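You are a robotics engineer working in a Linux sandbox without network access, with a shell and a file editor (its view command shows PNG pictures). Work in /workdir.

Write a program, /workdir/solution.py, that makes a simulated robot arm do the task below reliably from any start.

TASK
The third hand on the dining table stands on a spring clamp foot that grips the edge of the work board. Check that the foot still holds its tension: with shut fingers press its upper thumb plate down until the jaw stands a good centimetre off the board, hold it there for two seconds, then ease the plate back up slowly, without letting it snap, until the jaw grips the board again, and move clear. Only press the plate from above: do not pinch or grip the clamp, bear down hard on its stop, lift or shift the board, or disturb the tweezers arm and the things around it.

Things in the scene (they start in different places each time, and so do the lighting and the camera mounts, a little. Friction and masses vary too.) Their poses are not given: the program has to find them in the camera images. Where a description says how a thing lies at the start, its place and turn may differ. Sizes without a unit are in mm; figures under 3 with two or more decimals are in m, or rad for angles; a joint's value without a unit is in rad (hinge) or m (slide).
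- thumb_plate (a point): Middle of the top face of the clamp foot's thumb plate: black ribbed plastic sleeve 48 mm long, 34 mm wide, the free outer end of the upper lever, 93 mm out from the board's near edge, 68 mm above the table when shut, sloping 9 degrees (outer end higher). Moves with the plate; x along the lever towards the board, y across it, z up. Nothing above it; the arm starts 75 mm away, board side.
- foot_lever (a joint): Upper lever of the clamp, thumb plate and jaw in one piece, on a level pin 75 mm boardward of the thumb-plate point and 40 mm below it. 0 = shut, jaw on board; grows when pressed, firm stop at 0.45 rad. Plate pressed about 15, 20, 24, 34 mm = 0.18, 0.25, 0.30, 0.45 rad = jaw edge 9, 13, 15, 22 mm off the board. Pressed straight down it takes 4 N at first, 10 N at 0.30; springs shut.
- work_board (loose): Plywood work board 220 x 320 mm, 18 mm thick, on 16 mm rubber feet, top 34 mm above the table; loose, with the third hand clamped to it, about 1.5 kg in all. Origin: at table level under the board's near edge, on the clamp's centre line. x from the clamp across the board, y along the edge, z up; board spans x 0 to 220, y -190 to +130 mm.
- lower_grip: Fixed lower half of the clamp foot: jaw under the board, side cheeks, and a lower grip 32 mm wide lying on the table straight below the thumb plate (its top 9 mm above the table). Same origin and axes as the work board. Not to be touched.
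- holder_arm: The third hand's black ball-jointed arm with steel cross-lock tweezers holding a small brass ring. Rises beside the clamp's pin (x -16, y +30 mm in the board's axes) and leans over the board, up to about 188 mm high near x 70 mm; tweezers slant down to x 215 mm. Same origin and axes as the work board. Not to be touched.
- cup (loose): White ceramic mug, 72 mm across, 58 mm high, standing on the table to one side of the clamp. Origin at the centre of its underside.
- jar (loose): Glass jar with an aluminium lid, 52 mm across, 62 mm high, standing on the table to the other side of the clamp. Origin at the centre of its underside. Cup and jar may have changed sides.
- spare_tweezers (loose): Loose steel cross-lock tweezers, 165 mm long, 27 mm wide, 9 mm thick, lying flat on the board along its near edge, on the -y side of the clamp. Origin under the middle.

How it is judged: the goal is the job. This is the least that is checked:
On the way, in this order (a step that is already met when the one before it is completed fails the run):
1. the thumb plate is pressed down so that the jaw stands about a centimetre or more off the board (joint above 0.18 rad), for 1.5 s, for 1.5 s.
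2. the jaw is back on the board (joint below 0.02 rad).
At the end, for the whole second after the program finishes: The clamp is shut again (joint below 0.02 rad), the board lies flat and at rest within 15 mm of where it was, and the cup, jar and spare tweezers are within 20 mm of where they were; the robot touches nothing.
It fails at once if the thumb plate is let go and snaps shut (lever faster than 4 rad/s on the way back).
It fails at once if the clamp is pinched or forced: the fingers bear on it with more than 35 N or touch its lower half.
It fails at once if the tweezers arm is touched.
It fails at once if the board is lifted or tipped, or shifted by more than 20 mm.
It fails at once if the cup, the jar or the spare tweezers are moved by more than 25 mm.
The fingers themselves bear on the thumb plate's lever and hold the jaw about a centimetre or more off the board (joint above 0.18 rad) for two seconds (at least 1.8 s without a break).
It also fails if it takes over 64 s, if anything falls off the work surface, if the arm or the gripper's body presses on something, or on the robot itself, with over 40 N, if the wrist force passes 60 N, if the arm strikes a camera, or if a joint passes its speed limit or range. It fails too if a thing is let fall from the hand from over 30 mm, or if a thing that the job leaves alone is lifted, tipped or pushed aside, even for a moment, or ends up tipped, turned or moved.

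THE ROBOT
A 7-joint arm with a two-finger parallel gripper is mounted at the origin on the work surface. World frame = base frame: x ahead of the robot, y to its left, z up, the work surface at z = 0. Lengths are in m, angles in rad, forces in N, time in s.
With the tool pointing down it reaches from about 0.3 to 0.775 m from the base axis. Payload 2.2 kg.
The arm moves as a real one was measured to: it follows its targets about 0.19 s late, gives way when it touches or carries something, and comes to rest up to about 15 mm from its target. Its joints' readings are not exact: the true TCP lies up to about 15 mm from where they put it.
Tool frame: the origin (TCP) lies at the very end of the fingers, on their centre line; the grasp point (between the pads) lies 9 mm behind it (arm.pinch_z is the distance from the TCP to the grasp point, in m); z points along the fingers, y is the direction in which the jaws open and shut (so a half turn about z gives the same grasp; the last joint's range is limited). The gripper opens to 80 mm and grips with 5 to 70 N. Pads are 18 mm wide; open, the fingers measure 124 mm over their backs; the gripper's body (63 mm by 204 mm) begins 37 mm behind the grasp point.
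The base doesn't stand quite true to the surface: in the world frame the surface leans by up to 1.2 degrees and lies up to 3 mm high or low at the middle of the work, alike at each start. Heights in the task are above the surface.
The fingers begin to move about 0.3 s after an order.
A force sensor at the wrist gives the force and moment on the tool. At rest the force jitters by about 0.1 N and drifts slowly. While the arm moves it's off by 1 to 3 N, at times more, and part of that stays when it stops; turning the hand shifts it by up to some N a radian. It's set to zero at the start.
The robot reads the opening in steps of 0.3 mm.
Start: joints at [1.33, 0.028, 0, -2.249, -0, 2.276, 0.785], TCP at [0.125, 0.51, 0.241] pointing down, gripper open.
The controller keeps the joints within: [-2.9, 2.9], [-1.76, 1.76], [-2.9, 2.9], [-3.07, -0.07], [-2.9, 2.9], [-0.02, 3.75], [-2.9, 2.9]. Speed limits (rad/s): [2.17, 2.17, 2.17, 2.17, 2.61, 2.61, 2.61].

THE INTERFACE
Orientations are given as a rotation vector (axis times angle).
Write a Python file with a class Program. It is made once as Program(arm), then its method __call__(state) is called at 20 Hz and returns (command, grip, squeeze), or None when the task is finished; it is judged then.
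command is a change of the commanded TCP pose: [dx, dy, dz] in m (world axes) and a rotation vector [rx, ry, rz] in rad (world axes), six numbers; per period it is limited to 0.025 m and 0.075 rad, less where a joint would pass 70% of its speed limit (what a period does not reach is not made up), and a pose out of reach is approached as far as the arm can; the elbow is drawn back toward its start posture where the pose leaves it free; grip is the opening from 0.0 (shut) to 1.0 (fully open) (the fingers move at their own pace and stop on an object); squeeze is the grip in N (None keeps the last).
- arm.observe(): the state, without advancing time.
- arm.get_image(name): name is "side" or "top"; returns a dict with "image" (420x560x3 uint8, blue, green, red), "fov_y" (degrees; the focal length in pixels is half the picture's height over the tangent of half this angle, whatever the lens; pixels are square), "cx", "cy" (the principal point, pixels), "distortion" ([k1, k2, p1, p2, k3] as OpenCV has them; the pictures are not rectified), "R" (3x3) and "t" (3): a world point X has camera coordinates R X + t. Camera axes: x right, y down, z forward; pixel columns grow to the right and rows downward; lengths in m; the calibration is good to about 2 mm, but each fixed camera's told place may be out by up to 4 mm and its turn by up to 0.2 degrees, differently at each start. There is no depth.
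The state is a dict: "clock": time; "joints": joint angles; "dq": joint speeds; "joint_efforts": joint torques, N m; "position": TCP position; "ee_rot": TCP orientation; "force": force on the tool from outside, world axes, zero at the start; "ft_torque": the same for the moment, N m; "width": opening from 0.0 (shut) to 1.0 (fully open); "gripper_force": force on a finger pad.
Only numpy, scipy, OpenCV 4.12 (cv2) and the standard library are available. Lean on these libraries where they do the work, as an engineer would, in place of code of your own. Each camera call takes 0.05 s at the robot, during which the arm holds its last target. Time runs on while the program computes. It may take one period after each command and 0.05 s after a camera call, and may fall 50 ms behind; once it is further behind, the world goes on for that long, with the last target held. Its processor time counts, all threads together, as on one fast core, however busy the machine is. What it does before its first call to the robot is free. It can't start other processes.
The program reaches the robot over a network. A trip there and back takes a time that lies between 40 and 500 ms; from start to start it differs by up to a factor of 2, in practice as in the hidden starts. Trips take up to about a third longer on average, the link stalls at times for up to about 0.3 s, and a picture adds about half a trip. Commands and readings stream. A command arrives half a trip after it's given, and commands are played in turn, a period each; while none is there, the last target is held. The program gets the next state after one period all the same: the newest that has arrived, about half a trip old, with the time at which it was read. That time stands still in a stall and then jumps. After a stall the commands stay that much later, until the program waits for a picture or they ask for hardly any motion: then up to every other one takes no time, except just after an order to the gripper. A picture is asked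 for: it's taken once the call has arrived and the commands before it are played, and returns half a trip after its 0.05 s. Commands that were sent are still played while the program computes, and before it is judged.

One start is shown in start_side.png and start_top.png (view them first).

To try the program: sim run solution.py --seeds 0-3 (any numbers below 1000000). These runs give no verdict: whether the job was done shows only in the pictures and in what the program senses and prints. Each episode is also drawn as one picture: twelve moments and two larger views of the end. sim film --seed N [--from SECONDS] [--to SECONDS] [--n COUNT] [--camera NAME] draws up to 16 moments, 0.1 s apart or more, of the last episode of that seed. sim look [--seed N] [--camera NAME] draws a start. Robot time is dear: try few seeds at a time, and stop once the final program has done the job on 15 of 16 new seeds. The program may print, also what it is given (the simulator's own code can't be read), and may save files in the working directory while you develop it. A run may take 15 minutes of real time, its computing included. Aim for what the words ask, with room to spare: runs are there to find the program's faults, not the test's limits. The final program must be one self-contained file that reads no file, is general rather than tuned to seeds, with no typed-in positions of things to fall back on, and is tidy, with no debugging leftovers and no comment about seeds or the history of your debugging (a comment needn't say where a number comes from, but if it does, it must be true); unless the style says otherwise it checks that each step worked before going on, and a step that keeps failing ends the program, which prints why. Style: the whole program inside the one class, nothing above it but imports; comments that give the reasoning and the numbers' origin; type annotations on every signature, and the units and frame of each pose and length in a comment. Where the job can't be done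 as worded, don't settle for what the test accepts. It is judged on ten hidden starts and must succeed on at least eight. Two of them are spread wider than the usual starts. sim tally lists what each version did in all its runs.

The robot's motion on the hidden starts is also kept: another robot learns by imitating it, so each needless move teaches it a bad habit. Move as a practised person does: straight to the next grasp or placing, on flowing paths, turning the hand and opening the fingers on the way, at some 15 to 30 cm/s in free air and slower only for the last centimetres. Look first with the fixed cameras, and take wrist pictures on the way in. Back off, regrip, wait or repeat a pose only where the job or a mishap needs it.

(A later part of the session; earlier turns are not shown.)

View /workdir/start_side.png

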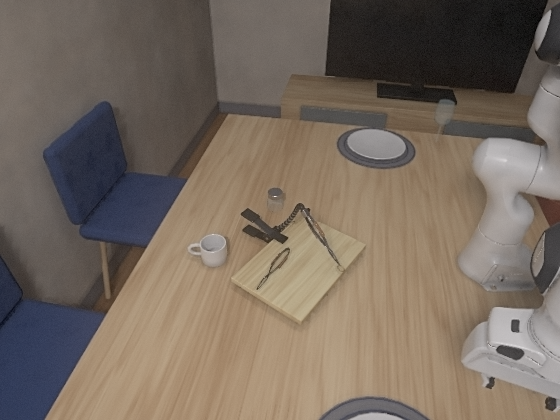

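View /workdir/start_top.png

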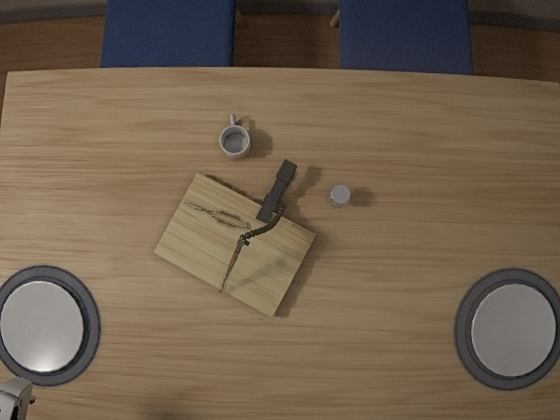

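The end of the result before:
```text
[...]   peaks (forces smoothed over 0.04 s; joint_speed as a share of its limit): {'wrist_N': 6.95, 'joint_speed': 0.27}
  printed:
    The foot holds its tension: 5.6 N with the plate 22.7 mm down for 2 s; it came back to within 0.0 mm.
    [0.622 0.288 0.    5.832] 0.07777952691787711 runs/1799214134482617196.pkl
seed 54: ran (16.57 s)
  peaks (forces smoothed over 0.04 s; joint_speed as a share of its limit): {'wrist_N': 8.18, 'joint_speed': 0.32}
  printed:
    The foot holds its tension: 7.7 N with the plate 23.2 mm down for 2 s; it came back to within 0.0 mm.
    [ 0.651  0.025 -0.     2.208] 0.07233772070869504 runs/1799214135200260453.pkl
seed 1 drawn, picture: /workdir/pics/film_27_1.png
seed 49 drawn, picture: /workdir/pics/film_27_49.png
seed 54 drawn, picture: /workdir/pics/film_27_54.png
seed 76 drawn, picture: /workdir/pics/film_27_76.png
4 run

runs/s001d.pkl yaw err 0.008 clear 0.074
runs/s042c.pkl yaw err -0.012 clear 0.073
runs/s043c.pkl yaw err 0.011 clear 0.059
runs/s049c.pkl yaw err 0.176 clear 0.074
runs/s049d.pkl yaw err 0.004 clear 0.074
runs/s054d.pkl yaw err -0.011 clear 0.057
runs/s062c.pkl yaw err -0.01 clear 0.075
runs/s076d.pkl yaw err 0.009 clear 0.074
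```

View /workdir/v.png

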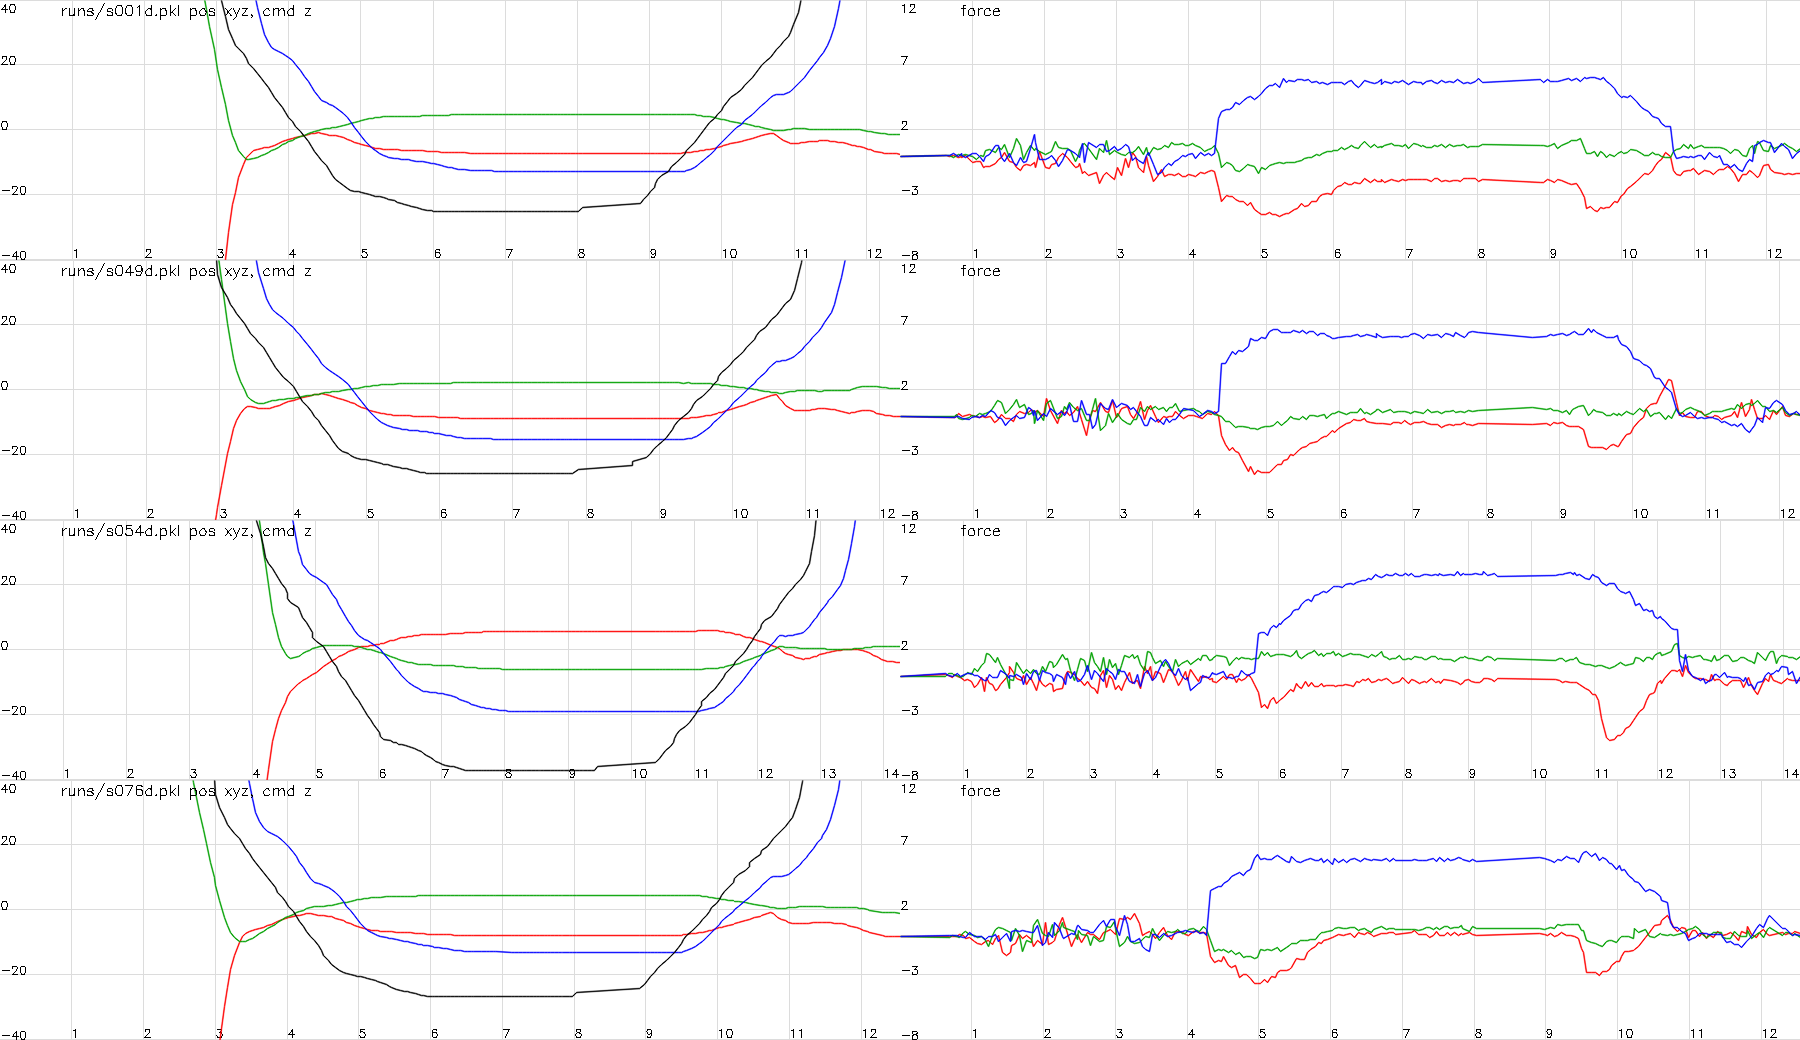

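```bash
cd /workdir; python3 chk.py runs/*d.pkl; cat solution.py; awk 'length>100' solution.py
```

View /workdir/v.png

```text
from collections import deque
from typing import Any, Generator, Iterator, Optional

import cv2
import numpy as np
from scipy.interpolate import BPoly
from scipy.optimize import approx_fprime, least_squares
from scipy.spatial.distance import cdist
from scipy.spatial.transform import Rotation


class Program:
    """Press the clamp's thumb plate with shut fingers, hold it, ease it back and move clear.

    The fixed cameras give the clamp's place and heading; touch gives the plate's height.
    Units are m, rad, N and s unless a comment says mm or px. "World" is the robot's base frame.
    "Board" is the task's frame: x from the clamp across the board, y along its edge, z up.
    A "pose" is the board frame in the world: [x, y, z (m), heading about z (rad)].
    Each step is a generator that yields one command per period.
    """

    class StepFailed(Exception):
        """A step's check was not met; the message says how."""

    PERIOD = 0.05  # s, the 20 Hz of the interface
    UP = np.array([0.0, 0.0, 1.0])  # world and board

    # --- The clamp, in the board frame ---
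    PLATE = np.array([-0.093, 0.0, 0.068])  # m, thumb-plate point of the shut clamp (task text)
    # Slabs in mm: top edge from (x0, z0) to (x1, z1), thickness, y0, y1. The sleeve's top face
    # and the lower grip's width and height are the task's; the rest was fitted to camera pictures.
    SLABS = (
        (-117, 72, -69, 64, 4, -17, 17),  # thumb plate's sleeve
        (-70, 60, -10, 44, 3, -14, 14),  # upper shank
        (-10, 44, 34, 40, 4, -14, 14),  # jaw
        (-116, 9, -73, 9, 8, -16, 16),  # lower grip
        (-73, 7, -5, 20, 3, -14, 14),  # lower shank
        (-31, 42, -11, 42, 32, -18, 18),  # cheeks round the pin
        (-29, 35, -1, 35, 5, 13, 39),  # socket of the tweezers arm
    )
    # m: centre line and radius of the ball-jointed arm, fitted likewise, and the tweezers' tip
    # (x from the task text, y and z a rough reading of the pictures).
    HOLDER = np.array([[-12, 30, 36], [32, 32, 105], [60, 18, 171], [90, -5, 186]]) / 1000
    HOLDER_RADIUS = 0.006
    TWEEZERS_TIP = np.array([0.215, -0.010, 0.060])
    BAR_MIDDLE = np.array([-0.042, 0.0, 0.050])  # m, middle of the lever, sleeve to jaw edge
    BAR_SIZE = (0.150, 0.030)  # m, the lever's length and mean width seen from above

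    # --- Seeing ---
    WINDOW = 112  # px, side of the square that holds the clamp and most of its arm
    OVERSAMPLE = 4  # the model is drawn this much finer, so that it moves smoothly
    MIN_COVER = 0.5  # share of the model's outline that must look like clamp

    # --- Free motion ---
    CRUISE = 0.28  # m/s, inside the 15 to 30 cm/s asked for
    TURN_RATE = 1.1  # rad/s: under the 1.5 a command may ask for, as any excess would be lost
    ACCELERATION = 0.5  # m/s^2
    HOVER = 0.025  # m above the plate where slow motion starts: 15 mm TCP error plus the table's
    CLEARANCE = 0.045  # m to the tweezers arm: 15 mm TCP error, 15 mm tracking, 15 mm to spare
    RETREAT = 0.10  # m straight up; the tweezers arm leans the other way
    # The hand as balls about the TCP, m: offset along the jaws' axis, height, radius.
    HAND = np.array([[0, 0.015, 0.02], [0, 0.16, 0.06]]
                    + [[along, 0.08, 0.04] for along in (-0.08, -0.04, 0, 0.04, 0.08)])
    SQUEEZE = 15.0  # N, just keeps the empty fingers together

    # --- Pressing ---
    DEPTH = 0.024  # m: jaw 15 mm up, midway between the least depth (15 mm) and the stop (34 mm)
    MIN_DEPTH = 0.018  # m: jaw 11 mm up; any less does not count as held
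    HOLD_TIME = 2.0  # s
    PRESS_SPEED = 0.030  # m/s
    EASE_SPEED = 0.025  # m/s: 0.3 rad/s at the lever, where 4 rad/s is a snap
    LAG = 0.65  # s from a command until its effect is read: the link plus the loaded arm's delay
    FOLLOW = 0.8  # share of a commanded step that the soft arm makes against the spring (measured)
    PRELOAD = 3.0  # N upward as the plate starts to move along its swing (measured)
    SPRING_RATE = 150.0  # N/m of depth after that (measured)
    MAX_FORCE = 20.0  # N: twice the spring's force at DEPTH, well under the 35 N allowed
    # The plate swings 8.5 mm outward on its pin for some 35 mm of commanded travel downward.
    SLANT = 0.25
    # Over that travel, down or up, the arm's give and friction push the fingers some 4 mm away
    # from the robot's base (measured).
    STRAY = 0.12

    def __init__(self, arm: Any) -> None:
        self.arm = arm
        self.state: dict = {}
        self.target = np.zeros(3)  # m, world: the commanded TCP position
        self.target_yaw = 0.0  # rad, world: the commanded heading of the tool's x axis
        self.plate = np.zeros(3)  # m, world: the thumb-plate point as the cameras see it
        self.boardward = np.zeros(3)  # world: unit vector along the lever towards the board
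        self.touch_z: Optional[float] = None  # m, world: TCP reading as it meets the shut plate
        self.force_zero = np.zeros(3)  # N, world: what the sensor reads in free air
        self.steps = self.job()

    def __call__(self, state: dict) -> Optional[tuple[np.ndarray, float, float]]:
        self.state = state
        command = next(self.steps, None)
        # The fingers are ordered shut from the first command on, so they close on the way in.
        return None if command is None else (command, 0.0, self.SQUEEZE)

    # ------------------------------------------------------------------ the job

    def job(self) -> Iterator[np.ndarray]:
        """Look, fly in, press, hold, ease up, leave. A failed press is tried once more."""
        self.target = np.array(self.state["position"])
        self.target_yaw = self.tool_yaw()

        for last_try in (False, True):
            try:
                pose = self.find_clamp()
                path, yaws = self.plan_flight(pose)
            except self.StepFailed as failure:
                print(f"Stopped: {failure}")
                return
            yield from self.follow(path, yaws, self.PRESS_SPEED)
            try:
                yield from self.test_clamp(pose)
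            except self.StepFailed as failure:
                print(f"{'Stopped' if last_try else 'Trying again'}: {failure}")
                if not last_try:
                    # The arm hides the clamp, so a fresh look needs the way back to the start.
                    yield from self.follow(np.vstack([self.target, path[::-1]]),
                                           np.r_[self.target_yaw, yaws[::-1]], 0.0)
                    continue
            yield from self.move_clear()
            return

    def test_clamp(self, pose: np.ndarray) -> Iterator[np.ndarray]:
        """Press, hold and release. Whatever goes wrong, the plate is eased up before leaving."""
        self.plate = self.to_world(self.PLATE, pose)
        self.boardward = np.array([np.cos(pose[3]), np.sin(pose[3]), 0.0])
        self.touch_z = None
        self.force_zero = np.array(self.state["force"])
        try:
            yield from self.press()
            depth, force = yield from self.hold()
        except self.StepFailed:
            yield from self.ease_up()
            raise
        gap = yield from self.ease_up()
        # The spring pushes on the fingers right up to where they met the plate only if it shuts.
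        # 4 mm allows for a fingertip that has crept along the sloping plate.
        if gap > 0.004:
            raise self.StepFailed(f"the plate stopped pushing {gap * 1000:.1f} mm short of shut")
        print(f"The foot holds its tension: {force:.1f} N with the plate {depth * 1000:.1f} mm "
              f"down for {self.HOLD_TIME:.0f} s; it came back to within {gap * 1000:.1f} mm.")

    # ------------------------------------------------------------------ seeing

    def find_clamp(self) -> np.ndarray:
        """The pose whose model outline best fits both cameras' pictures."""
        for _ in range(3):
            views = [self.take_view(name) for name in ("top", "side")]
            middle, direction = self.find_bar(views[0])
            for view in views:
                centre = self.project(view, middle)[0].round()  # px
                view["corner"] = centre - (self.WINDOW - 1) / 2
                view["window"] = cv2.getRectSubPix(view["clamp"], (self.WINDOW,) * 2, centre)
            # A bar has two ends; the tweezers arm and the lower grip tell them apart.
            fits = []
            for heading in (direction, direction + np.pi):
                origin = middle - self.to_world(self.BAR_MIDDLE, np.array([0, 0, 0, heading]))
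                fits.append(self.fit_pose(views, np.r_[origin, heading]))
            pose = fits[int(fits[1][1] < fits[0][1])][0]
            cover = np.mean([np.average(view["window"], weights=self.draw(view, pose) + 1e-9)
                             for view in views])
            if cover > self.MIN_COVER and abs(pose[2]) < 0.02:
                # The fitted height mostly soaks up the cameras' errors; the table is nearer z = 0.
                return pose * [1, 1, 0, 1]
        raise self.StepFailed(f"no clamp found in three looks (the last fit covered {cover:.0%})")

    def take_view(self, name: str) -> dict:
        """A picture with two maps, 0 to 1: "grey" (no wood colour) and "clamp" (and dark too)."""
        view = dict(self.arm.get_image(name))
        # Judged against the wood round about, so that the lighting does not matter.
        blue, _, red = cv2.split(view["image"].astype(np.float32))
        wood_blue, _, wood_red = cv2.split(cv2.medianBlur(view["image"], 61).astype(np.float32))
        colour = (red - blue) / np.maximum(wood_red - wood_blue, 20)
        brightness = red / np.maximum(wood_red, 20)
        view["grey"] = np.clip((0.75 - colour) / 0.45, 0, 1)
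        # Colour is blurred but tells shadows from the clamp; brightness gives the sharp edge.
        # The steel may glint, so what has no colour at all counts however bright it is.
        dark = np.clip((0.85 - brightness) / 0.3, 0, 1) * np.clip((0.9 - colour) / 0.3, 0, 1)
        view["clamp"] = np.maximum(dark, np.clip((0.35 - colour) / 0.15, 0, 1))
        return view

    def find_bar(self, view: dict) -> tuple[np.ndarray, float]:
        """Middle (m, world) and direction (rad, world, either way) of the most lever-like bar."""
        cell, side = 0.004, 51  # m per cell of the plan view; cells across the template
        x, y = np.meshgrid(np.arange(0.1, 0.95, cell), np.arange(-0.6, 0.6, cell))  # the reach
        grid = np.dstack([x, y, np.full_like(x, self.BAR_MIDDLE[2])])
        pixels = self.project(view, grid).reshape(*x.shape, 2).astype(np.float32)
        plan = cv2.remap(view["grey"], pixels, None, cv2.INTER_LINEAR)
        matches = []
        for degrees in range(0, 180, 6):
            box = cv2.boxPoints(((side // 2,) * 2, np.divide(self.BAR_SIZE, cell), degrees))
            bar = cv2.fillConvexPoly(np.zeros((side, side), np.float32), np.int32(box * 16), 1,
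                                     shift=4)
            # Bar minus its surround, so that broad grey things (mug, plates, chairs) score little.
            template = cv2.GaussianBlur(bar, (0, 0), 1) - cv2.GaussianBlur(bar, (0, 0), 5)
            _, score, _, place = cv2.minMaxLoc(cv2.matchTemplate(plan, template, cv2.TM_CCORR))
            matches.append((score, place, degrees))
        _, (column, row), degrees = max(matches)
        return grid[row + side // 2, column + side // 2], float(np.radians(degrees))

    def fit_pose(self, views: list[dict], guess: np.ndarray) -> tuple[np.ndarray, float]:
        """Refine a pose; also returns the misfit that is left."""
        step = np.array([0.0015, 0.0015, 0.0015, 0.02])  # m and rad: each about half a pixel

        def misfit(pose: np.ndarray) -> np.ndarray:
            # The blur lets an outline that is a few pixels off still be drawn in.
            return np.concatenate([
                cv2.GaussianBlur(self.draw(view, pose) - view["window"], (0, 0), 1.5).ravel()
                for view in views]).astype(float)

        def slopes(pose: np.ndarray) -> np.ndarray:
            return approx_fprime(pose, misfit, step)

        fit = least_squares(misfit, guess, slopes, x_scale=step, ftol=1e-3, max_nfev=12)
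        return fit.x, fit.cost

    def draw(self, view: dict, pose: np.ndarray) -> np.ndarray:
        """The model's silhouette, 0 to 1, in the view's window."""
        solids = [[(x, y, z - drop) for x, z in ((x0, z0), (x1, z1))
                   for y in (y0, y1) for drop in (0, thickness)]
                  for x0, z0, x1, z1, thickness, y0, y1 in self.SLABS]
        corners = self.to_world(np.array(solids) / 1000, pose)
        holder = self.to_world(self.HOLDER, pose)
        # The camera's own x axis gives the arm's thickness as that camera sees it.
        rim = holder[1] + self.HOLDER_RADIUS * view["R"][0]
        pixels = self.project(view, np.vstack([corners.reshape(-1, 3), holder, rim]))
        fine = (pixels - view["corner"] + 0.5) * self.OVERSAMPLE - 0.5
        slabs, line, rim = np.split(np.int32(fine * 16), [8 * len(solids), -1])  # 1/16 px
        canvas = np.zeros((self.WINDOW * self.OVERSAMPLE,) * 2, np.uint8)
        for slab in slabs.reshape(-1, 8, 2):
            cv2.fillConvexPoly(canvas, cv2.convexHull(slab), 255, shift=4)
        width = max(1, round(2 * np.linalg.norm(rim - line[1]) / 16))
        cv2.polylines(canvas, [line], False, 255, width, shift=4)
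        small = cv2.resize(canvas, (self.WINDOW,) * 2, interpolation=cv2.INTER_AREA)
        return small.astype(np.float32) / 255

    @staticmethod
    def project(view: dict, points: np.ndarray) -> np.ndarray:
        """Points (m, world) to rows of (column, row) in px."""
        focal = view["image"].shape[0] / 2 / np.tan(np.radians(view["fov_y"]) / 2)
        matrix = np.array([[focal, 0, view["cx"]], [0, focal, view["cy"]], [0, 0, 1]])
        return cv2.projectPoints(points.reshape(-1, 3), cv2.Rodrigues(view["R"])[0], view["t"],
                                 matrix, view["distortion"])[0].reshape(-1, 2)

    @staticmethod
    def to_world(points: np.ndarray, pose: np.ndarray) -> np.ndarray:
        """Points (m) from the board frame to the world."""
        return points @ Rotation.from_rotvec([0, 0, pose[3]]).as_matrix().T + pose[:3]

    # ------------------------------------------------------------------ free motion

    def plan_flight(self, pose: np.ndarray) -> tuple[np.ndarray, np.ndarray]:
        """One curve from here down onto the plate: TCP points (m) and yaws (rad), world."""
        start, end = self.target, self.to_world(self.PLATE, pose) + self.HOVER * self.UP
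        # The 204 mm hand goes across the lever, which keeps it furthest from the tweezers arm.
        # Of the two such yaws take the nearer, counting half the base's swing as turn already
        # made: that leaves the last joint within 2.4 rad of its middle.
        swing = np.arctan2(end[1], end[0]) - np.arctan2(start[1], start[0])
        turn = (pose[3] - self.target_yaw - swing / 2 + np.pi / 2) % np.pi - np.pi / 2 + swing / 2
        progress = np.linspace(0, 1, 200)
        # The turn tapers off and is done before the last fifth of the curve, the way down.
        yaws = self.target_yaw + turn * np.sin(np.pi / 2 * np.minimum(progress / 0.8, 1))
        jaw_axes = np.c_[-np.sin(yaws), np.cos(yaws), np.zeros_like(yaws)]

        nodes = self.to_world(np.vstack([self.HOLDER, self.TWEEZERS_TIP]), pose)
        holder = np.linspace(nodes[:-1], nodes[1:], 10).reshape(-1, 3)
        # Bow outward where the straight line would pass nearer the base than the arm reaches.
        halfway = (start[:2] + end[:2]) / 2
        halfway *= max(1.0, 0.43 / np.linalg.norm(halfway))
        for height in start[2] + np.arange(0, 0.2, 0.02):  # m, world: the lowest clear arc wins
            controls = np.array([start, [*halfway, height], [*end[:2], height], end])
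            path = BPoly(controls[:, None], [0, 1])(progress)
            gap = min(cdist(path + along * jaw_axes + rise * self.UP, holder).min() - radius
                      for along, rise, radius in self.HAND)
            if gap - self.HOLDER_RADIUS > self.CLEARANCE:
                return path, yaws
        raise self.StepFailed("there is no clear way past the tweezers arm")

    def follow(self, path: np.ndarray, yaws: np.ndarray, end_speed: float,
               speed: float = 0.0) -> Iterator[np.ndarray]:
        """Run along TCP points (m) and yaws (rad), world, from speed to end_speed (m/s)."""
        # A stretch with much turning counts as longer, so that the turn keeps to TURN_RATE.
        stretches = np.maximum(np.linalg.norm(np.diff(path, axis=0), axis=1),
                               np.abs(np.diff(yaws)) * self.CRUISE / self.TURN_RATE)
        lengths = np.r_[0, np.cumsum(stretches)]
        done = 0.0
        while done < lengths[-1]:
            braking = np.sqrt(end_speed ** 2 + 2 * self.ACCELERATION * (lengths[-1] - done))
            braking -= self.ACCELERATION * self.PERIOD  # this period's step is still to come
            speed = min(self.CRUISE, speed + self.ACCELERATION * self.PERIOD,
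                        max(braking, end_speed, 0.01))
            done += speed * self.PERIOD
            *point, yaw = (np.interp(done, lengths, values) for values in (*path.T, yaws))
            yield self.step(np.array(point) - self.target, yaw - self.target_yaw)

    def move_clear(self) -> Iterator[np.ndarray]:
        """Straight up, carrying on from the easing motion."""
        path = np.array([self.target, self.target + self.RETREAT * self.UP])
        yield from self.follow(path, np.full(2, self.target_yaw), 0.0, self.EASE_SPEED)
        deadline = self.state["clock"] + 2.0
        while self.state["position"][2] < self.plate[2] + self.RETREAT / 2:
            if self.state["clock"] > deadline:
                print("Stopped: the hand did not rise clear of the clamp")
                return
            yield self.step(np.zeros(3))

    def step(self, move: np.ndarray, turn: float = 0.0) -> np.ndarray:
        """The command for a move (m, world) and a turn about z (rad); keeps the target's tally."""
        self.target = self.target + move
        self.target_yaw += turn
        return np.r_[move, 0.0, 0.0, turn]

    def tool_yaw(self) -> float:
        """The heading (rad, world) of the tool's x axis, as the robot reads it."""
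        tool_x = Rotation.from_rotvec(self.state["ee_rot"]).apply([1, 0, 0])
        return float(np.arctan2(tool_x[1], tool_x[0]))

    # ------------------------------------------------------------------ touching

    def press(self) -> Iterator[np.ndarray]:
        """Come down on the plate and carry straight on to DEPTH below where it was met."""
        if self.state["width"] > 0.1:
            raise self.StepFailed("the fingers did not shut")
        heights, forces = [], []
        # Commanded travel (m per period) that the readings do not show yet. Allowing for it
        # keeps the late, soft arm from running on to the lever's stop.
        under_way = deque([self.PRESS_SPEED * self.PERIOD], maxlen=round(self.LAG / self.PERIOD))
        deadline = self.state["clock"] + 8.0  # s: a press takes about 3
        while self.state["clock"] < deadline:
            position = self.state["position"]
            offset = position - self.plate  # m, world
            if offset[2] < 0.06:  # from here on the arm is slow enough for a quiet force reading
                heights.append(position[2])
                forces.append(self.state["force"])
                self.find_touch(np.array(heights), np.array(forces))
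            self.check_force()
            # With nothing met, the search ends as deep as a press would, far above the lower grip.
            left = position[2] - (self.shut_height() - self.DEPTH)
            if left < 0.003:  # the arm runs on by about that much
                if self.touch_z is None:
                    raise self.StepFailed("the fingers met no plate")
                return
            speed = np.clip(5 * (left - self.FOLLOW * sum(under_way)), 0.005, self.PRESS_SPEED)
            under_way.append(speed * self.PERIOD)
            move = self.plate_move(-speed)
            if self.touch_z is None and offset[2] < 0.075:
                if offset[2] < self.HOVER / 2:
                    self.check_aim(offset)
                # Joint friction leaves the arm some mm beside its target. A gain of 1.2/s steers
                # that out without ringing, given half a second of delay.
                move[:2] -= 1.2 * self.PERIOD * offset[:2]
            yield self.step(move)
        raise self.StepFailed("the plate would not go down")

    def find_touch(self, heights: np.ndarray, forces: np.ndarray) -> None:
        """Set touch_z and force_zero from the descent's TCP heights (m) and forces (N), world.

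        Each height so far is tried as the start of the spring's step and ramp, and so is "not
        met yet". Unlike a threshold, this is not fooled by the sensor's offset or by a spike.
        """
        depths = np.r_[-np.inf, heights[1:]][:, None] - heights
        spring = (depths >= 0) * (self.PRELOAD + self.SPRING_RATE * np.maximum(depths, 0))
        best = int(np.argmin(np.var(forces[:, 2] - spring, axis=1)))
        self.touch_z = float(heights[best]) if best else None
        self.force_zero = np.median(forces[:best or None][-12:], axis=0)

    def hold(self) -> Generator[np.ndarray, None, tuple[float, float]]:
        """Keep the plate down for HOLD_TIME; returns its depth (m) and the spring's force (N)."""
        until = self.state["clock"] + self.HOLD_TIME  # the robot's clock, not the link's
        depths, pushes = [], []
        while self.state["clock"] < until:
            self.check_force()
            depths.append(self.touch_z - self.state["position"][2])
            pushes.append(self.load()[2])
            if depths[-1] < self.MIN_DEPTH or pushes[-1] < self.PRELOAD / 2:
                raise self.StepFailed(f"the plate was not held: {pushes[-1]:.1f} N at "
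                                      f"{depths[-1] * 1000:.0f} mm down")
            yield self.step(np.zeros(3))
        return float(np.median(depths)), float(np.median(pushes))

    def ease_up(self) -> Generator[np.ndarray, None, float]:
        """Rise slowly off the plate; returns how far short of shut (m) it stopped pushing."""
        top = self.shut_height()
        parted_at = np.inf  # m, world: lowest TCP reading since the plate last pushed
        # The bound on the target ends the rise even if the readings have stopped.
        while self.state["position"][2] < top + 0.002 and self.target[2] < top + 0.05:
            pushing = self.load()[2] > self.PRELOAD / 3
            parted_at = np.inf if pushing else min(parted_at, self.state["position"][2])
            yield self.step(self.plate_move(self.EASE_SPEED))
        return max(0.0, top - min(parted_at, self.state["position"][2]))

    def plate_move(self, speed: float) -> np.ndarray:
        """One period's move (m, world) at an upward speed (m/s), going along with the plate.

        The fingers stick to the ribbed sleeve, and some 8 N sideways slides the board. So they
        follow the plate's swing, allow for the arm's straying and yield to what force is left.
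        """
        velocity = speed * self.UP
        if self.target[2] < self.plate[2]:
            velocity += self.SLANT * speed * self.boardward
            velocity[:2] -= self.STRAY * abs(speed) * self.plate[:2] / np.hypot(*self.plate[:2])
        if self.touch_z is not None:
            # 2 mm/s per N is steady with the arm's 0.6 N/mm or so and half a second of delay.
            velocity[:2] += 0.002 * np.clip(self.load()[:2], -5, 5)
        return velocity * self.PERIOD

    def shut_height(self) -> float:
        """The TCP's height (m, world) on the shut plate: as felt, or until then as seen."""
        return self.plate[2] if self.touch_z is None else self.touch_z

    def load(self) -> np.ndarray:
        """The plate's force on the fingers (N, world)."""
        return self.state["force"] - self.force_zero

    def check_aim(self, offset: np.ndarray) -> None:
        """End the step if the TCP (offset from the plate, m, world) or the hand's turn is off."""
        askew = abs(np.sin(self.tool_yaw() - self.target_yaw))
        # 20 mm is about half the plate; 0.3 rad swings an end of the hand 30 mm boardward.
        if np.linalg.norm(offset[:2]) > 0.02 or askew > 0.3:
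            raise self.StepFailed("the hand did not get square over the plate")

    def check_force(self) -> None:
        """End the step before the clamp, or anything else, is forced."""
        force = np.linalg.norm(self.load())
        if force > self.MAX_FORCE:
            raise self.StepFailed(f"the fingers met something hard ({force:.0f} N)")
```

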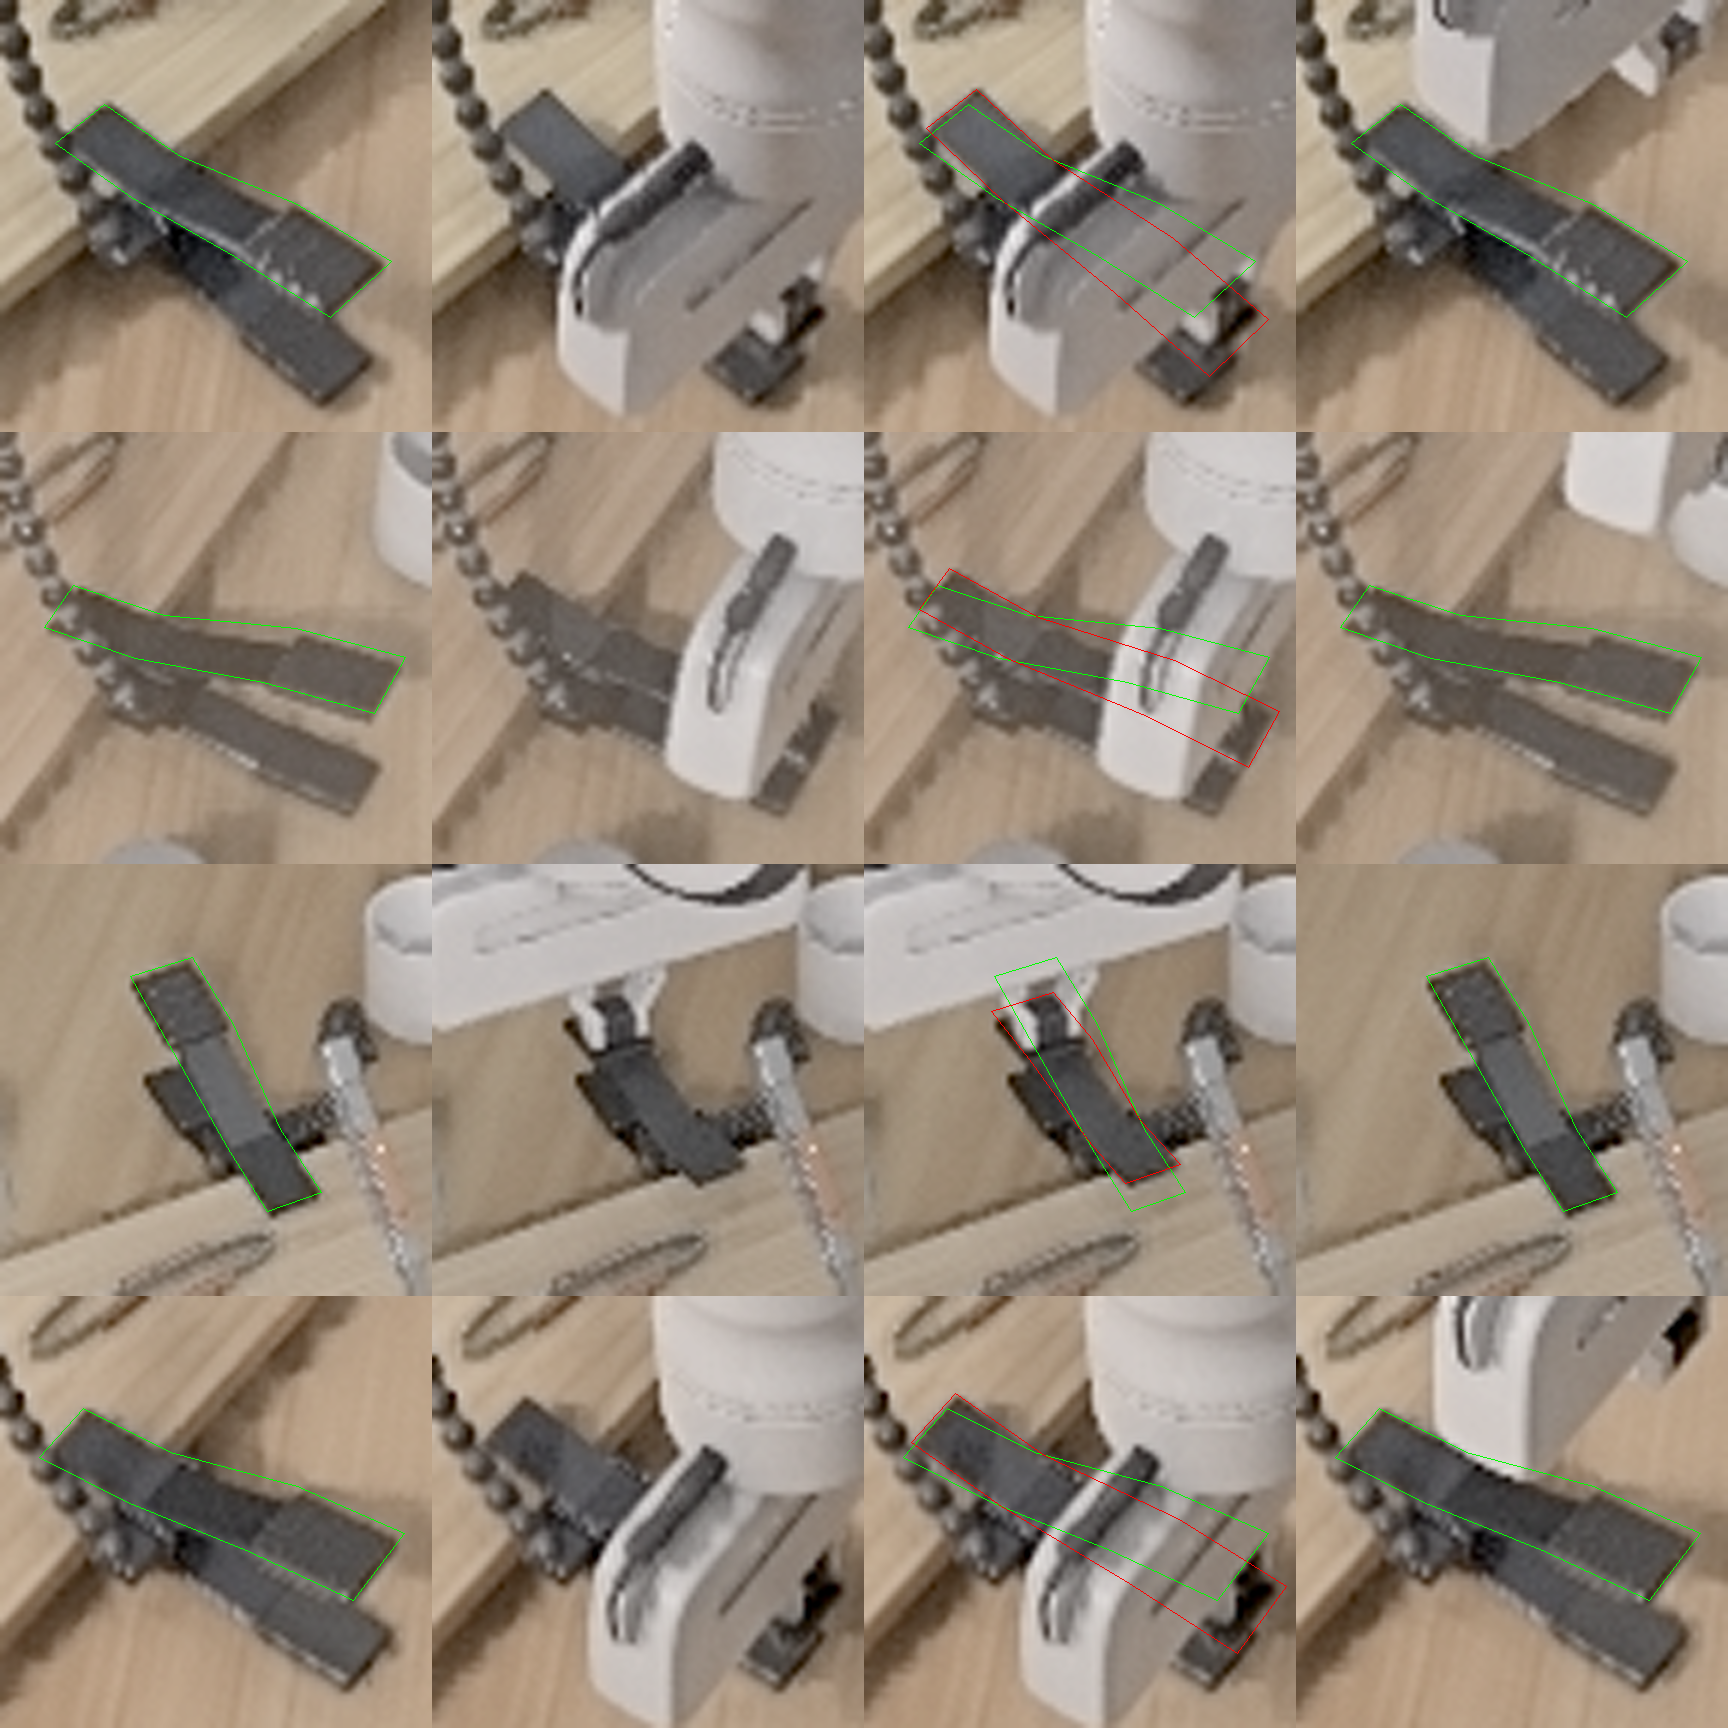

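```bash
cd /workdir; python3 - <<'E'
s=open('solution.py').read()
def rep(a,b):
    global s
    assert s.count(a)==1,a
    s=s.replace(a,b)
rep("from typing import","from operator import itemgetter\nfrom typing import")
rep("pose = fits[int(fits[1][1] < fits[0][1])][0]","pose, _ = min(fits, key=itemgetter(1))")
rep("""        best = int(np.argmin(np.var(forces[:, 2] - spring, axis=1)))
""","""        misfits = np.var(forces[:, 2] - spring, axis=1)
        misfits[1:][heights[1:] > self.plate[2] + self.HOVER] = np.inf  # too high to be the plate
        best = int(np.argmin(misfits))
""")
rep("""            if offset[2] < 0.06:  # from here on the arm is slow enough for a quiet force reading""","""            if offset[2] < 0.06:  # early enough to gather some readings in free air""")
rep("pushes[-1] < self.PRELOAD / 2:","pushes[-1] < self.PRELOAD:")
rep("""np.arange(-0.6, 0.6, cell))  # the reach""","""np.arange(-0.6, 0.6, cell))  # m, world""")
rep("""        x, y = np.meshgrid(""","""        # The top picture is resampled as a plan of the table ahead, at the lever's height.
        x, y = np.meshgrid(""")
open('solution.py','w').write(s)
E
awk 'length>100' solution.py; sim run solution.py --seeds 1000-1003; sim run solution.py --seeds 1004-1007
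```

```text
seed 1000: ran (13.57 s, 0.1 s of it while the program computed)
  peaks (forces smoothed over 0.04 s; joint_speed as a share of its limit): {'wrist_N': 7.44, 'joint_speed': 0.29}
  printed:
    The foot holds its tension: 5.9 N with the plate 23.6 mm down for 2 s; it came back to within 0.0 mm.
seed 1001: ran (13.22 s, 0.09 s of it while the program computed)
  peaks (forces smoothed over 0.04 s; joint_speed as a share of its limit): {'wrist_N': 7.94, 'joint_speed': 0.31}
  printed:
    The foot holds its tension: 6.9 N with the plate 23.7 mm down for 2 s; it came back to within 0.0 mm.
seed 1002: ran (14.82 s, 0.1 s of it while the program computed)
  peaks (forces smoothed over 0.04 s; joint_speed as a share of its limit): {'wrist_N': 8.43, 'joint_speed': 0.34}
  printed:
    The foot holds its tension: 7.1 N with the plate 24.1 mm down for 2 s; it came back to within 0.0 mm.
seed 1003: ran (14.57 s, 0.11 s of it while the program computed)
  peaks (forces smoothed over 0.04 s; joint_speed as a share of its limit): {'wrist_N': 8.3, 'joint_speed': 0.37}
  printed:
    The foot holds its tension: 7.4 N with the plate 23.7 mm down for 2 s; it came back to within 0.0 mm.
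seed 1000 drawn, picture: /workdir/pics/film_31_1000.png
seed 1001 drawn, picture: /workdir/pics/film_31_1001.png
seed 1002 drawn, picture: /workdir/pics/film_31_1002.png
seed 1003 drawn, picture: /workdir/pics/film_31_1003.png
4 run
seed 1004: ran (13.64 s, 0.07 s of it while the program computed)
  peaks (forces smoothed over 0.04 s; joint_speed as a share of its limit): {'wrist_N': 7.74, 'joint_speed': 0.32}
  printed:
    The foot holds its tension: 6.5 N with the plate 23.4 mm down for 2 s; it came back to within 0.0 mm.
seed 1005: ran (12.89 s, 0.09 s of it while the program computed)
  peaks (forces smoothed over 0.04 s; joint_speed as a share of its limit): {'wrist_N': 8.48, 'joint_speed': 0.28}
  printed:
    The foot holds its tension: 6.1 N with the plate 24.4 mm down for 2 s; it came back to within 0.0 mm.
seed 1006: ran (15.27 s, 0.1 s of it while the program computed)
  peaks (forces smoothed over 0.04 s; joint_speed as a share of its limit): {'wrist_N': 8.84, 'joint_speed': 0.36}
  printed:
    The foot holds its tension: 8.1 N with the plate 23.5 mm down for 2 s; it came back to within 0.0 mm.
seed 1007: ran (12.78 s, 0.07 s of it while the program computed)
  peaks (forces smoothed over 0.04 s; joint_speed as a share of its limit): {'wrist_N': 8.09, 'joint_speed': 0.29}
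  printed:
    The foot holds its tension: 6.5 N with the plate 22.8 mm down for 2 s; it came back to within 0.0 mm.
seed 1004 drawn, picture: /workdir/pics/film_35_1004.png
seed 1005 drawn, picture: /workdir/pics/film_35_1005.png
seed 1006 drawn, picture: /workdir/pics/film_35_1006.png
seed 1007 drawn, picture: /workdir/pics/film_35_1007.png
4 run
```

```bash
cd /workdir; sim run solution.py --seeds 1008-1011 | grep -v drawn; sim run solution.py --seeds 1012-1015 | grep -v drawn; sim tally; sim film --seed 1006 --from 1 --to 15 --n 16 --camera side; ls -t pics | head -12
```

```text
seed 1008: ran (14.51 s, 0.1 s of it while the program computed)
  peaks (forces smoothed over 0.04 s; joint_speed as a share of its limit): {'wrist_N': 8.99, 'joint_speed': 0.34}
  printed:
    The foot holds its tension: 7.6 N with the plate 23.6 mm down for 2 s; it came back to within 0.0 mm.
seed 1009: ran (13.65 s, 0.07 s of it while the program computed)
  peaks (forces smoothed over 0.04 s; joint_speed as a share of its limit): {'wrist_N': 7.8, 'joint_speed': 0.4}
  printed:
    The foot holds its tension: 7.0 N with the plate 23.2 mm down for 2 s; it came back to within 0.0 mm.
seed 1010: ran (13.92 s, 0.07 s of it while the program computed)
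  peaks (forces smoothed over 0.04 s; joint_speed as a share of its limit): {'wrist_N': 7.44, 'joint_speed': 0.29}
  printed:
    The foot holds its tension: 7.1 N with the plate 23.4 mm down for 2 s; it came back to within 0.0 mm.
seed 1011: ran (14.17 s, 0.07 s of it while the program computed)
  peaks (forces smoothed over 0.04 s; joint_speed as a share of its limit): {'wrist_N': 8.29, 'joint_speed': 0.33}
  printed:
    The foot holds its tension: 7.5 N with the plate 24.3 mm down for 2 s; it came back to within 0.0 mm.
4 run
seed 1012: ran (14.06 s, 0.09 s of it while the program computed)
  peaks (forces smoothed over 0.04 s; joint_speed as a share of its limit): {'wrist_N': 7.96, 'joint_speed': 0.3}
  printed:
    The foot holds its tension: 7.1 N with the plate 22.5 mm down for 2 s; it came back to within 0.0 mm.
seed 1013: ran (14.77 s, 0.09 s of it while the program computed)
  peaks (forces smoothed over 0.04 s; joint_speed as a share of its limit): {'wrist_N': 8.14, 'joint_speed': 0.35}
  printed:
    The foot holds its tension: 7.6 N with the plate 23.6 mm down for 2 s; it came back to within 0.0 mm.
seed 1014: ran (13.0 s, 0.09 s of it while the program computed)
  peaks (forces smoothed over 0.04 s; joint_speed as a share of its limit): {'wrist_N': 7.6, 'joint_speed': 0.27}
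  printed:
    The foot holds its tension: 5.8 N with the plate 22.6 mm down for 2 s; it came back to within 0.0 mm.
seed 1015: ran (14.9 s, 0.07 s of it while the program computed)
  peaks (forces smoothed over 0.04 s; joint_speed as a share of its limit): {'wrist_N': 8.35, 'joint_speed': 0.31}
  printed:
    The foot holds its tension: 7.8 N with the plate 23.4 mm down for 2 s; it came back to within 0.2 mm.
4 run
version 1, probe.py: 2 runs, on seeds 0-1; peak wrist force 0 N, highest fall 0 mm, largest shift of a thing to be left alone 0 mm
version 2, probe.py: 8 runs, on seeds 0-1,3,6,8,11-12,15; peak wrist force 0 N, highest fall 0 mm, largest shift of a thing to be left alone 0 mm
version 3, explore.py: 4 runs, on seeds 0,3,11,15; peak wrist force 18 N, highest fall 0 mm, largest shift of a thing to be left alone 5 mm
version 4, dev.py: 4 runs, on seeds 0,11,33,71; peak wrist force 8 N, highest fall 0 mm, largest shift of a thing to be left alone 0 mm
version 5, dev.py: 4 runs, on seeds 42-43,49,62; peak wrist force 9 N, highest fall 0 mm, largest shift of a thing to be left alone 0 mm
version 6, fault.py: 1 runs, on seeds 1; peak wrist force 7 N, highest fall 0 mm, largest shift of a thing to be left alone 0 mm
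version 7, dev.py: 4 runs, on seeds 1,49,54,76; peak wrist force 8 N, highest fall 0 mm, largest shift of a thing to be left alone 0 mm
version 8, solution.py as it stands: 16 runs, on seeds 1000-1015; peak wrist force 9 N, highest fall 0 mm, largest shift of a thing to be left alone 0 mm
picture: /workdir/pics/part_0_1006.png
part_0_1006.png
film_43_1015.png
film_43_1014.png
film_43_1013.png
film_43_1012.png
film_39_1011.png
film_39_1010.png
film_39_1009.png
film_39_1008.png
film_35_1007.png
film_35_1006.png
film_35_1005.png
```

View /workdir/pics/part_0_1006.png

```bash
cd /workdir; python3 - <<'E'
import cv2,glob,numpy as np
o=[]
for s in range(1000,1016):
    im=cv2.imread(glob.glob(f'pics/film_*_{s}.png')[0])
    a=im[225:450,900:1200][35:205,50:250];b=im[675:,600:][70:410,100:500]
    t=np.hstack([cv2.resize(a,(300,255),interpolation=cv2.INTER_CUBIC),cv2.resize(b,(300,255),interpolation=cv2.INTER_AREA)]);cv2.putText(t,str(s),(2,14),0,.5,(0,255,255));o.append(t)
o+=[o[0]*0]*2
cv2.imwrite('v.png',np.vstack([np.hstack(o[i:i+3]) for i in range(0,18,3)]))
E
```

View /workdir/v.png

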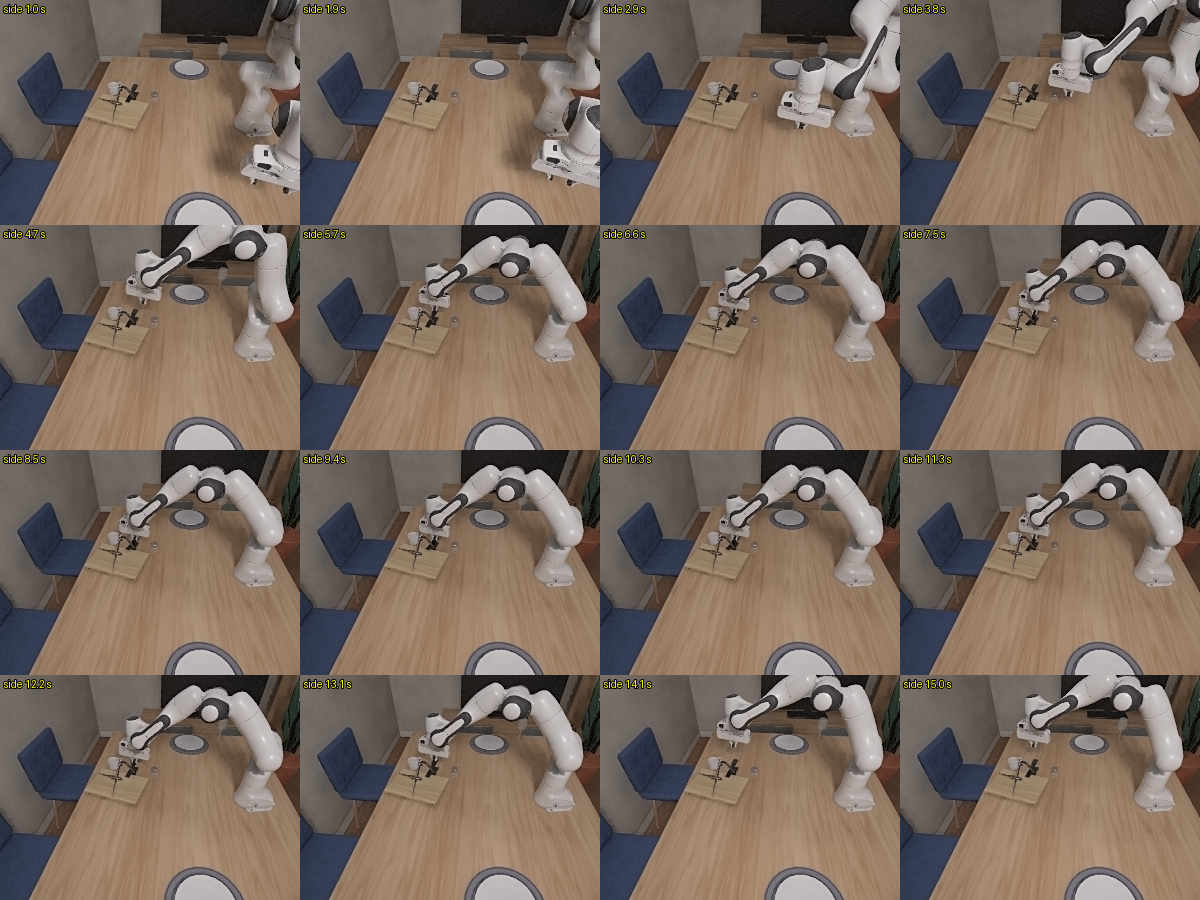

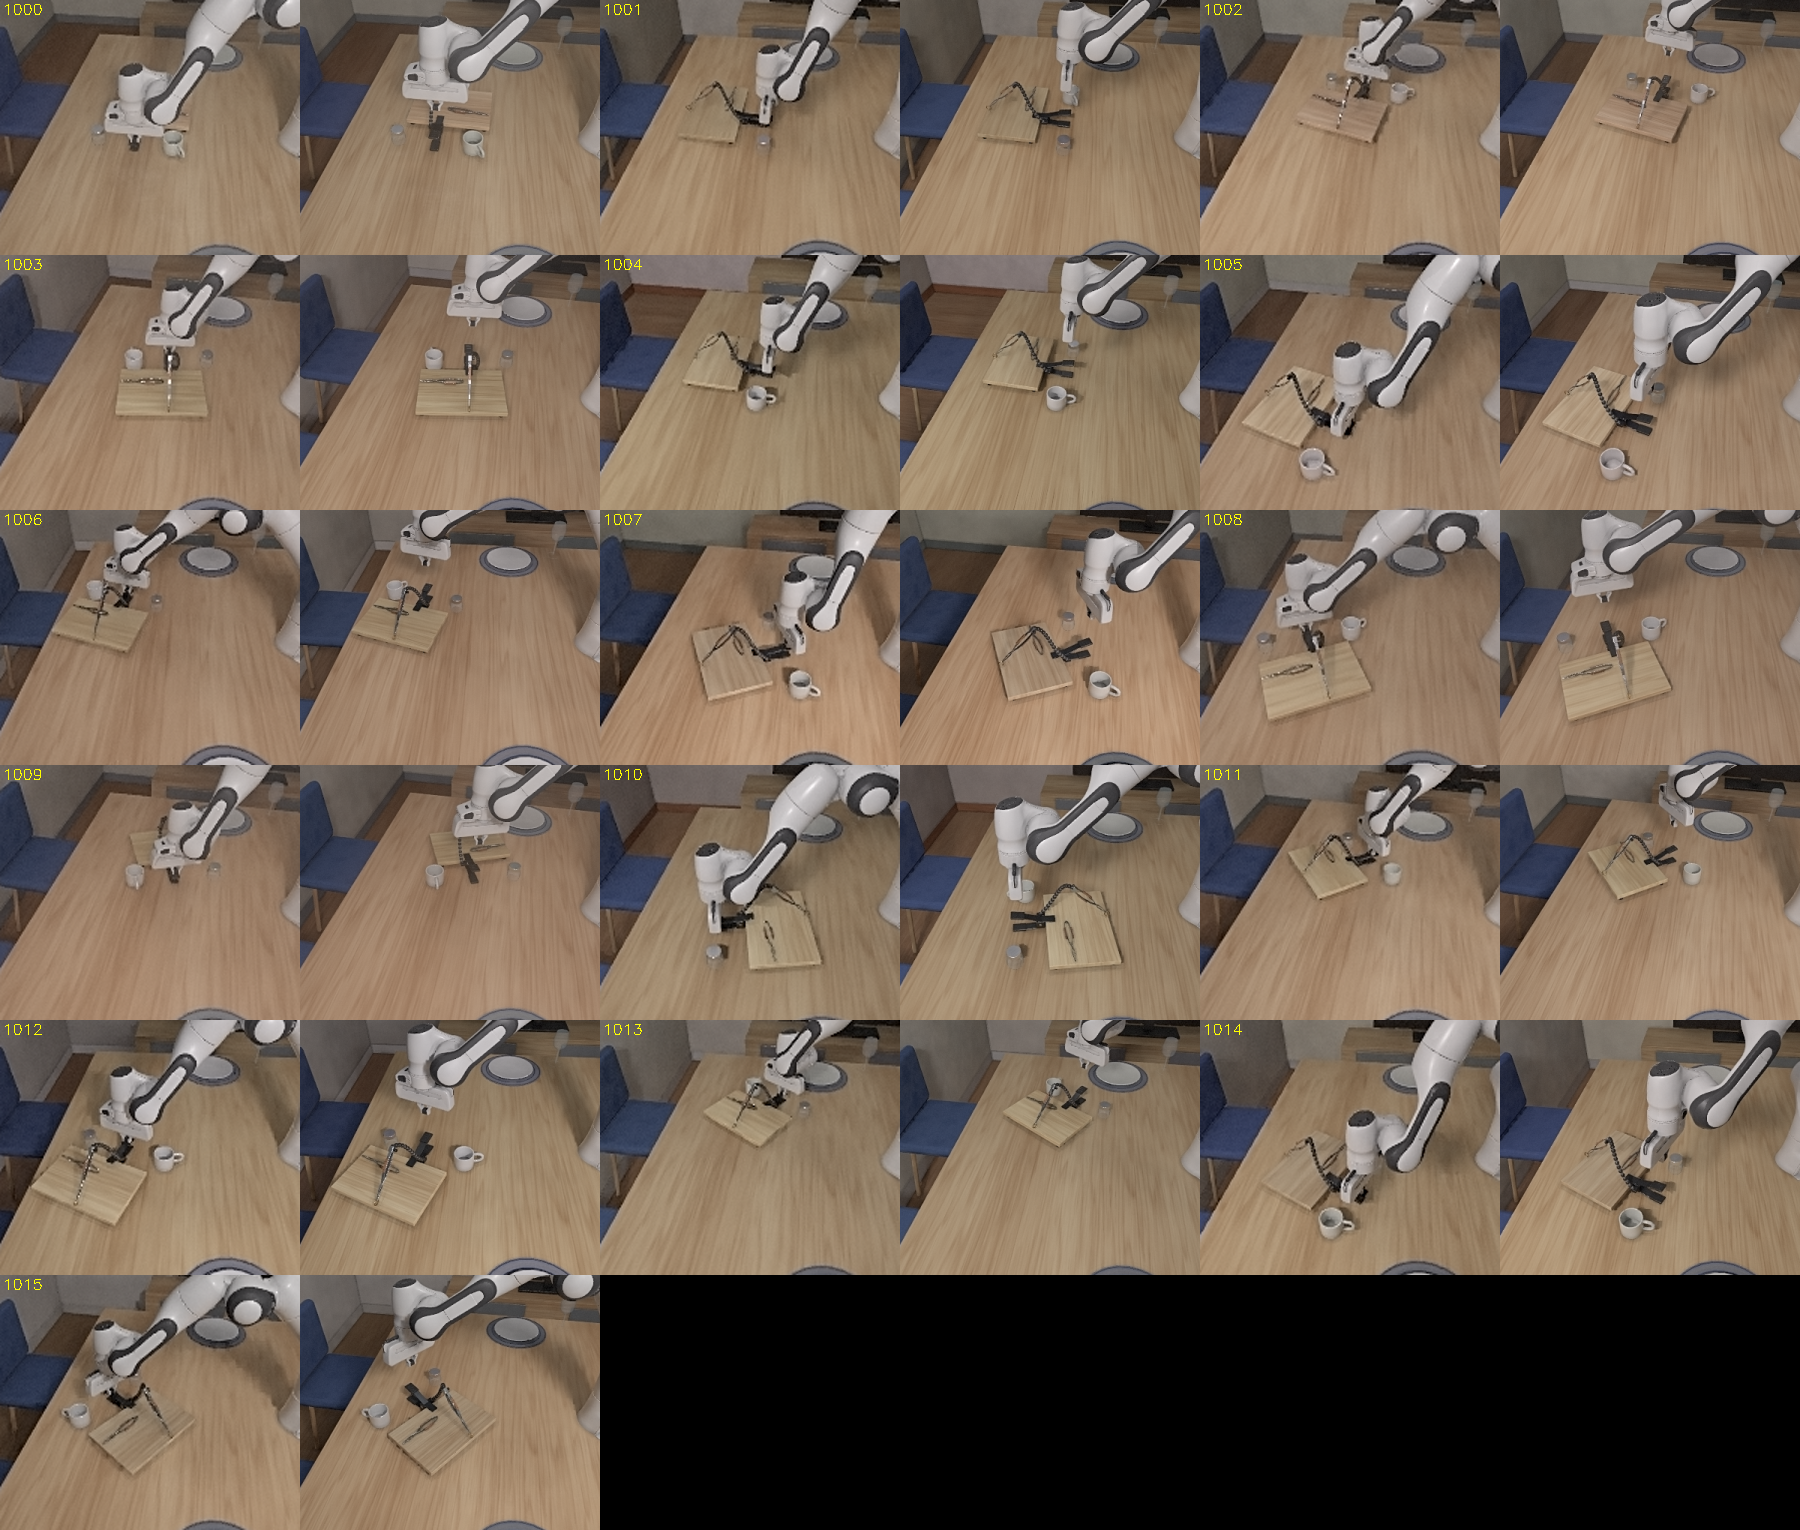

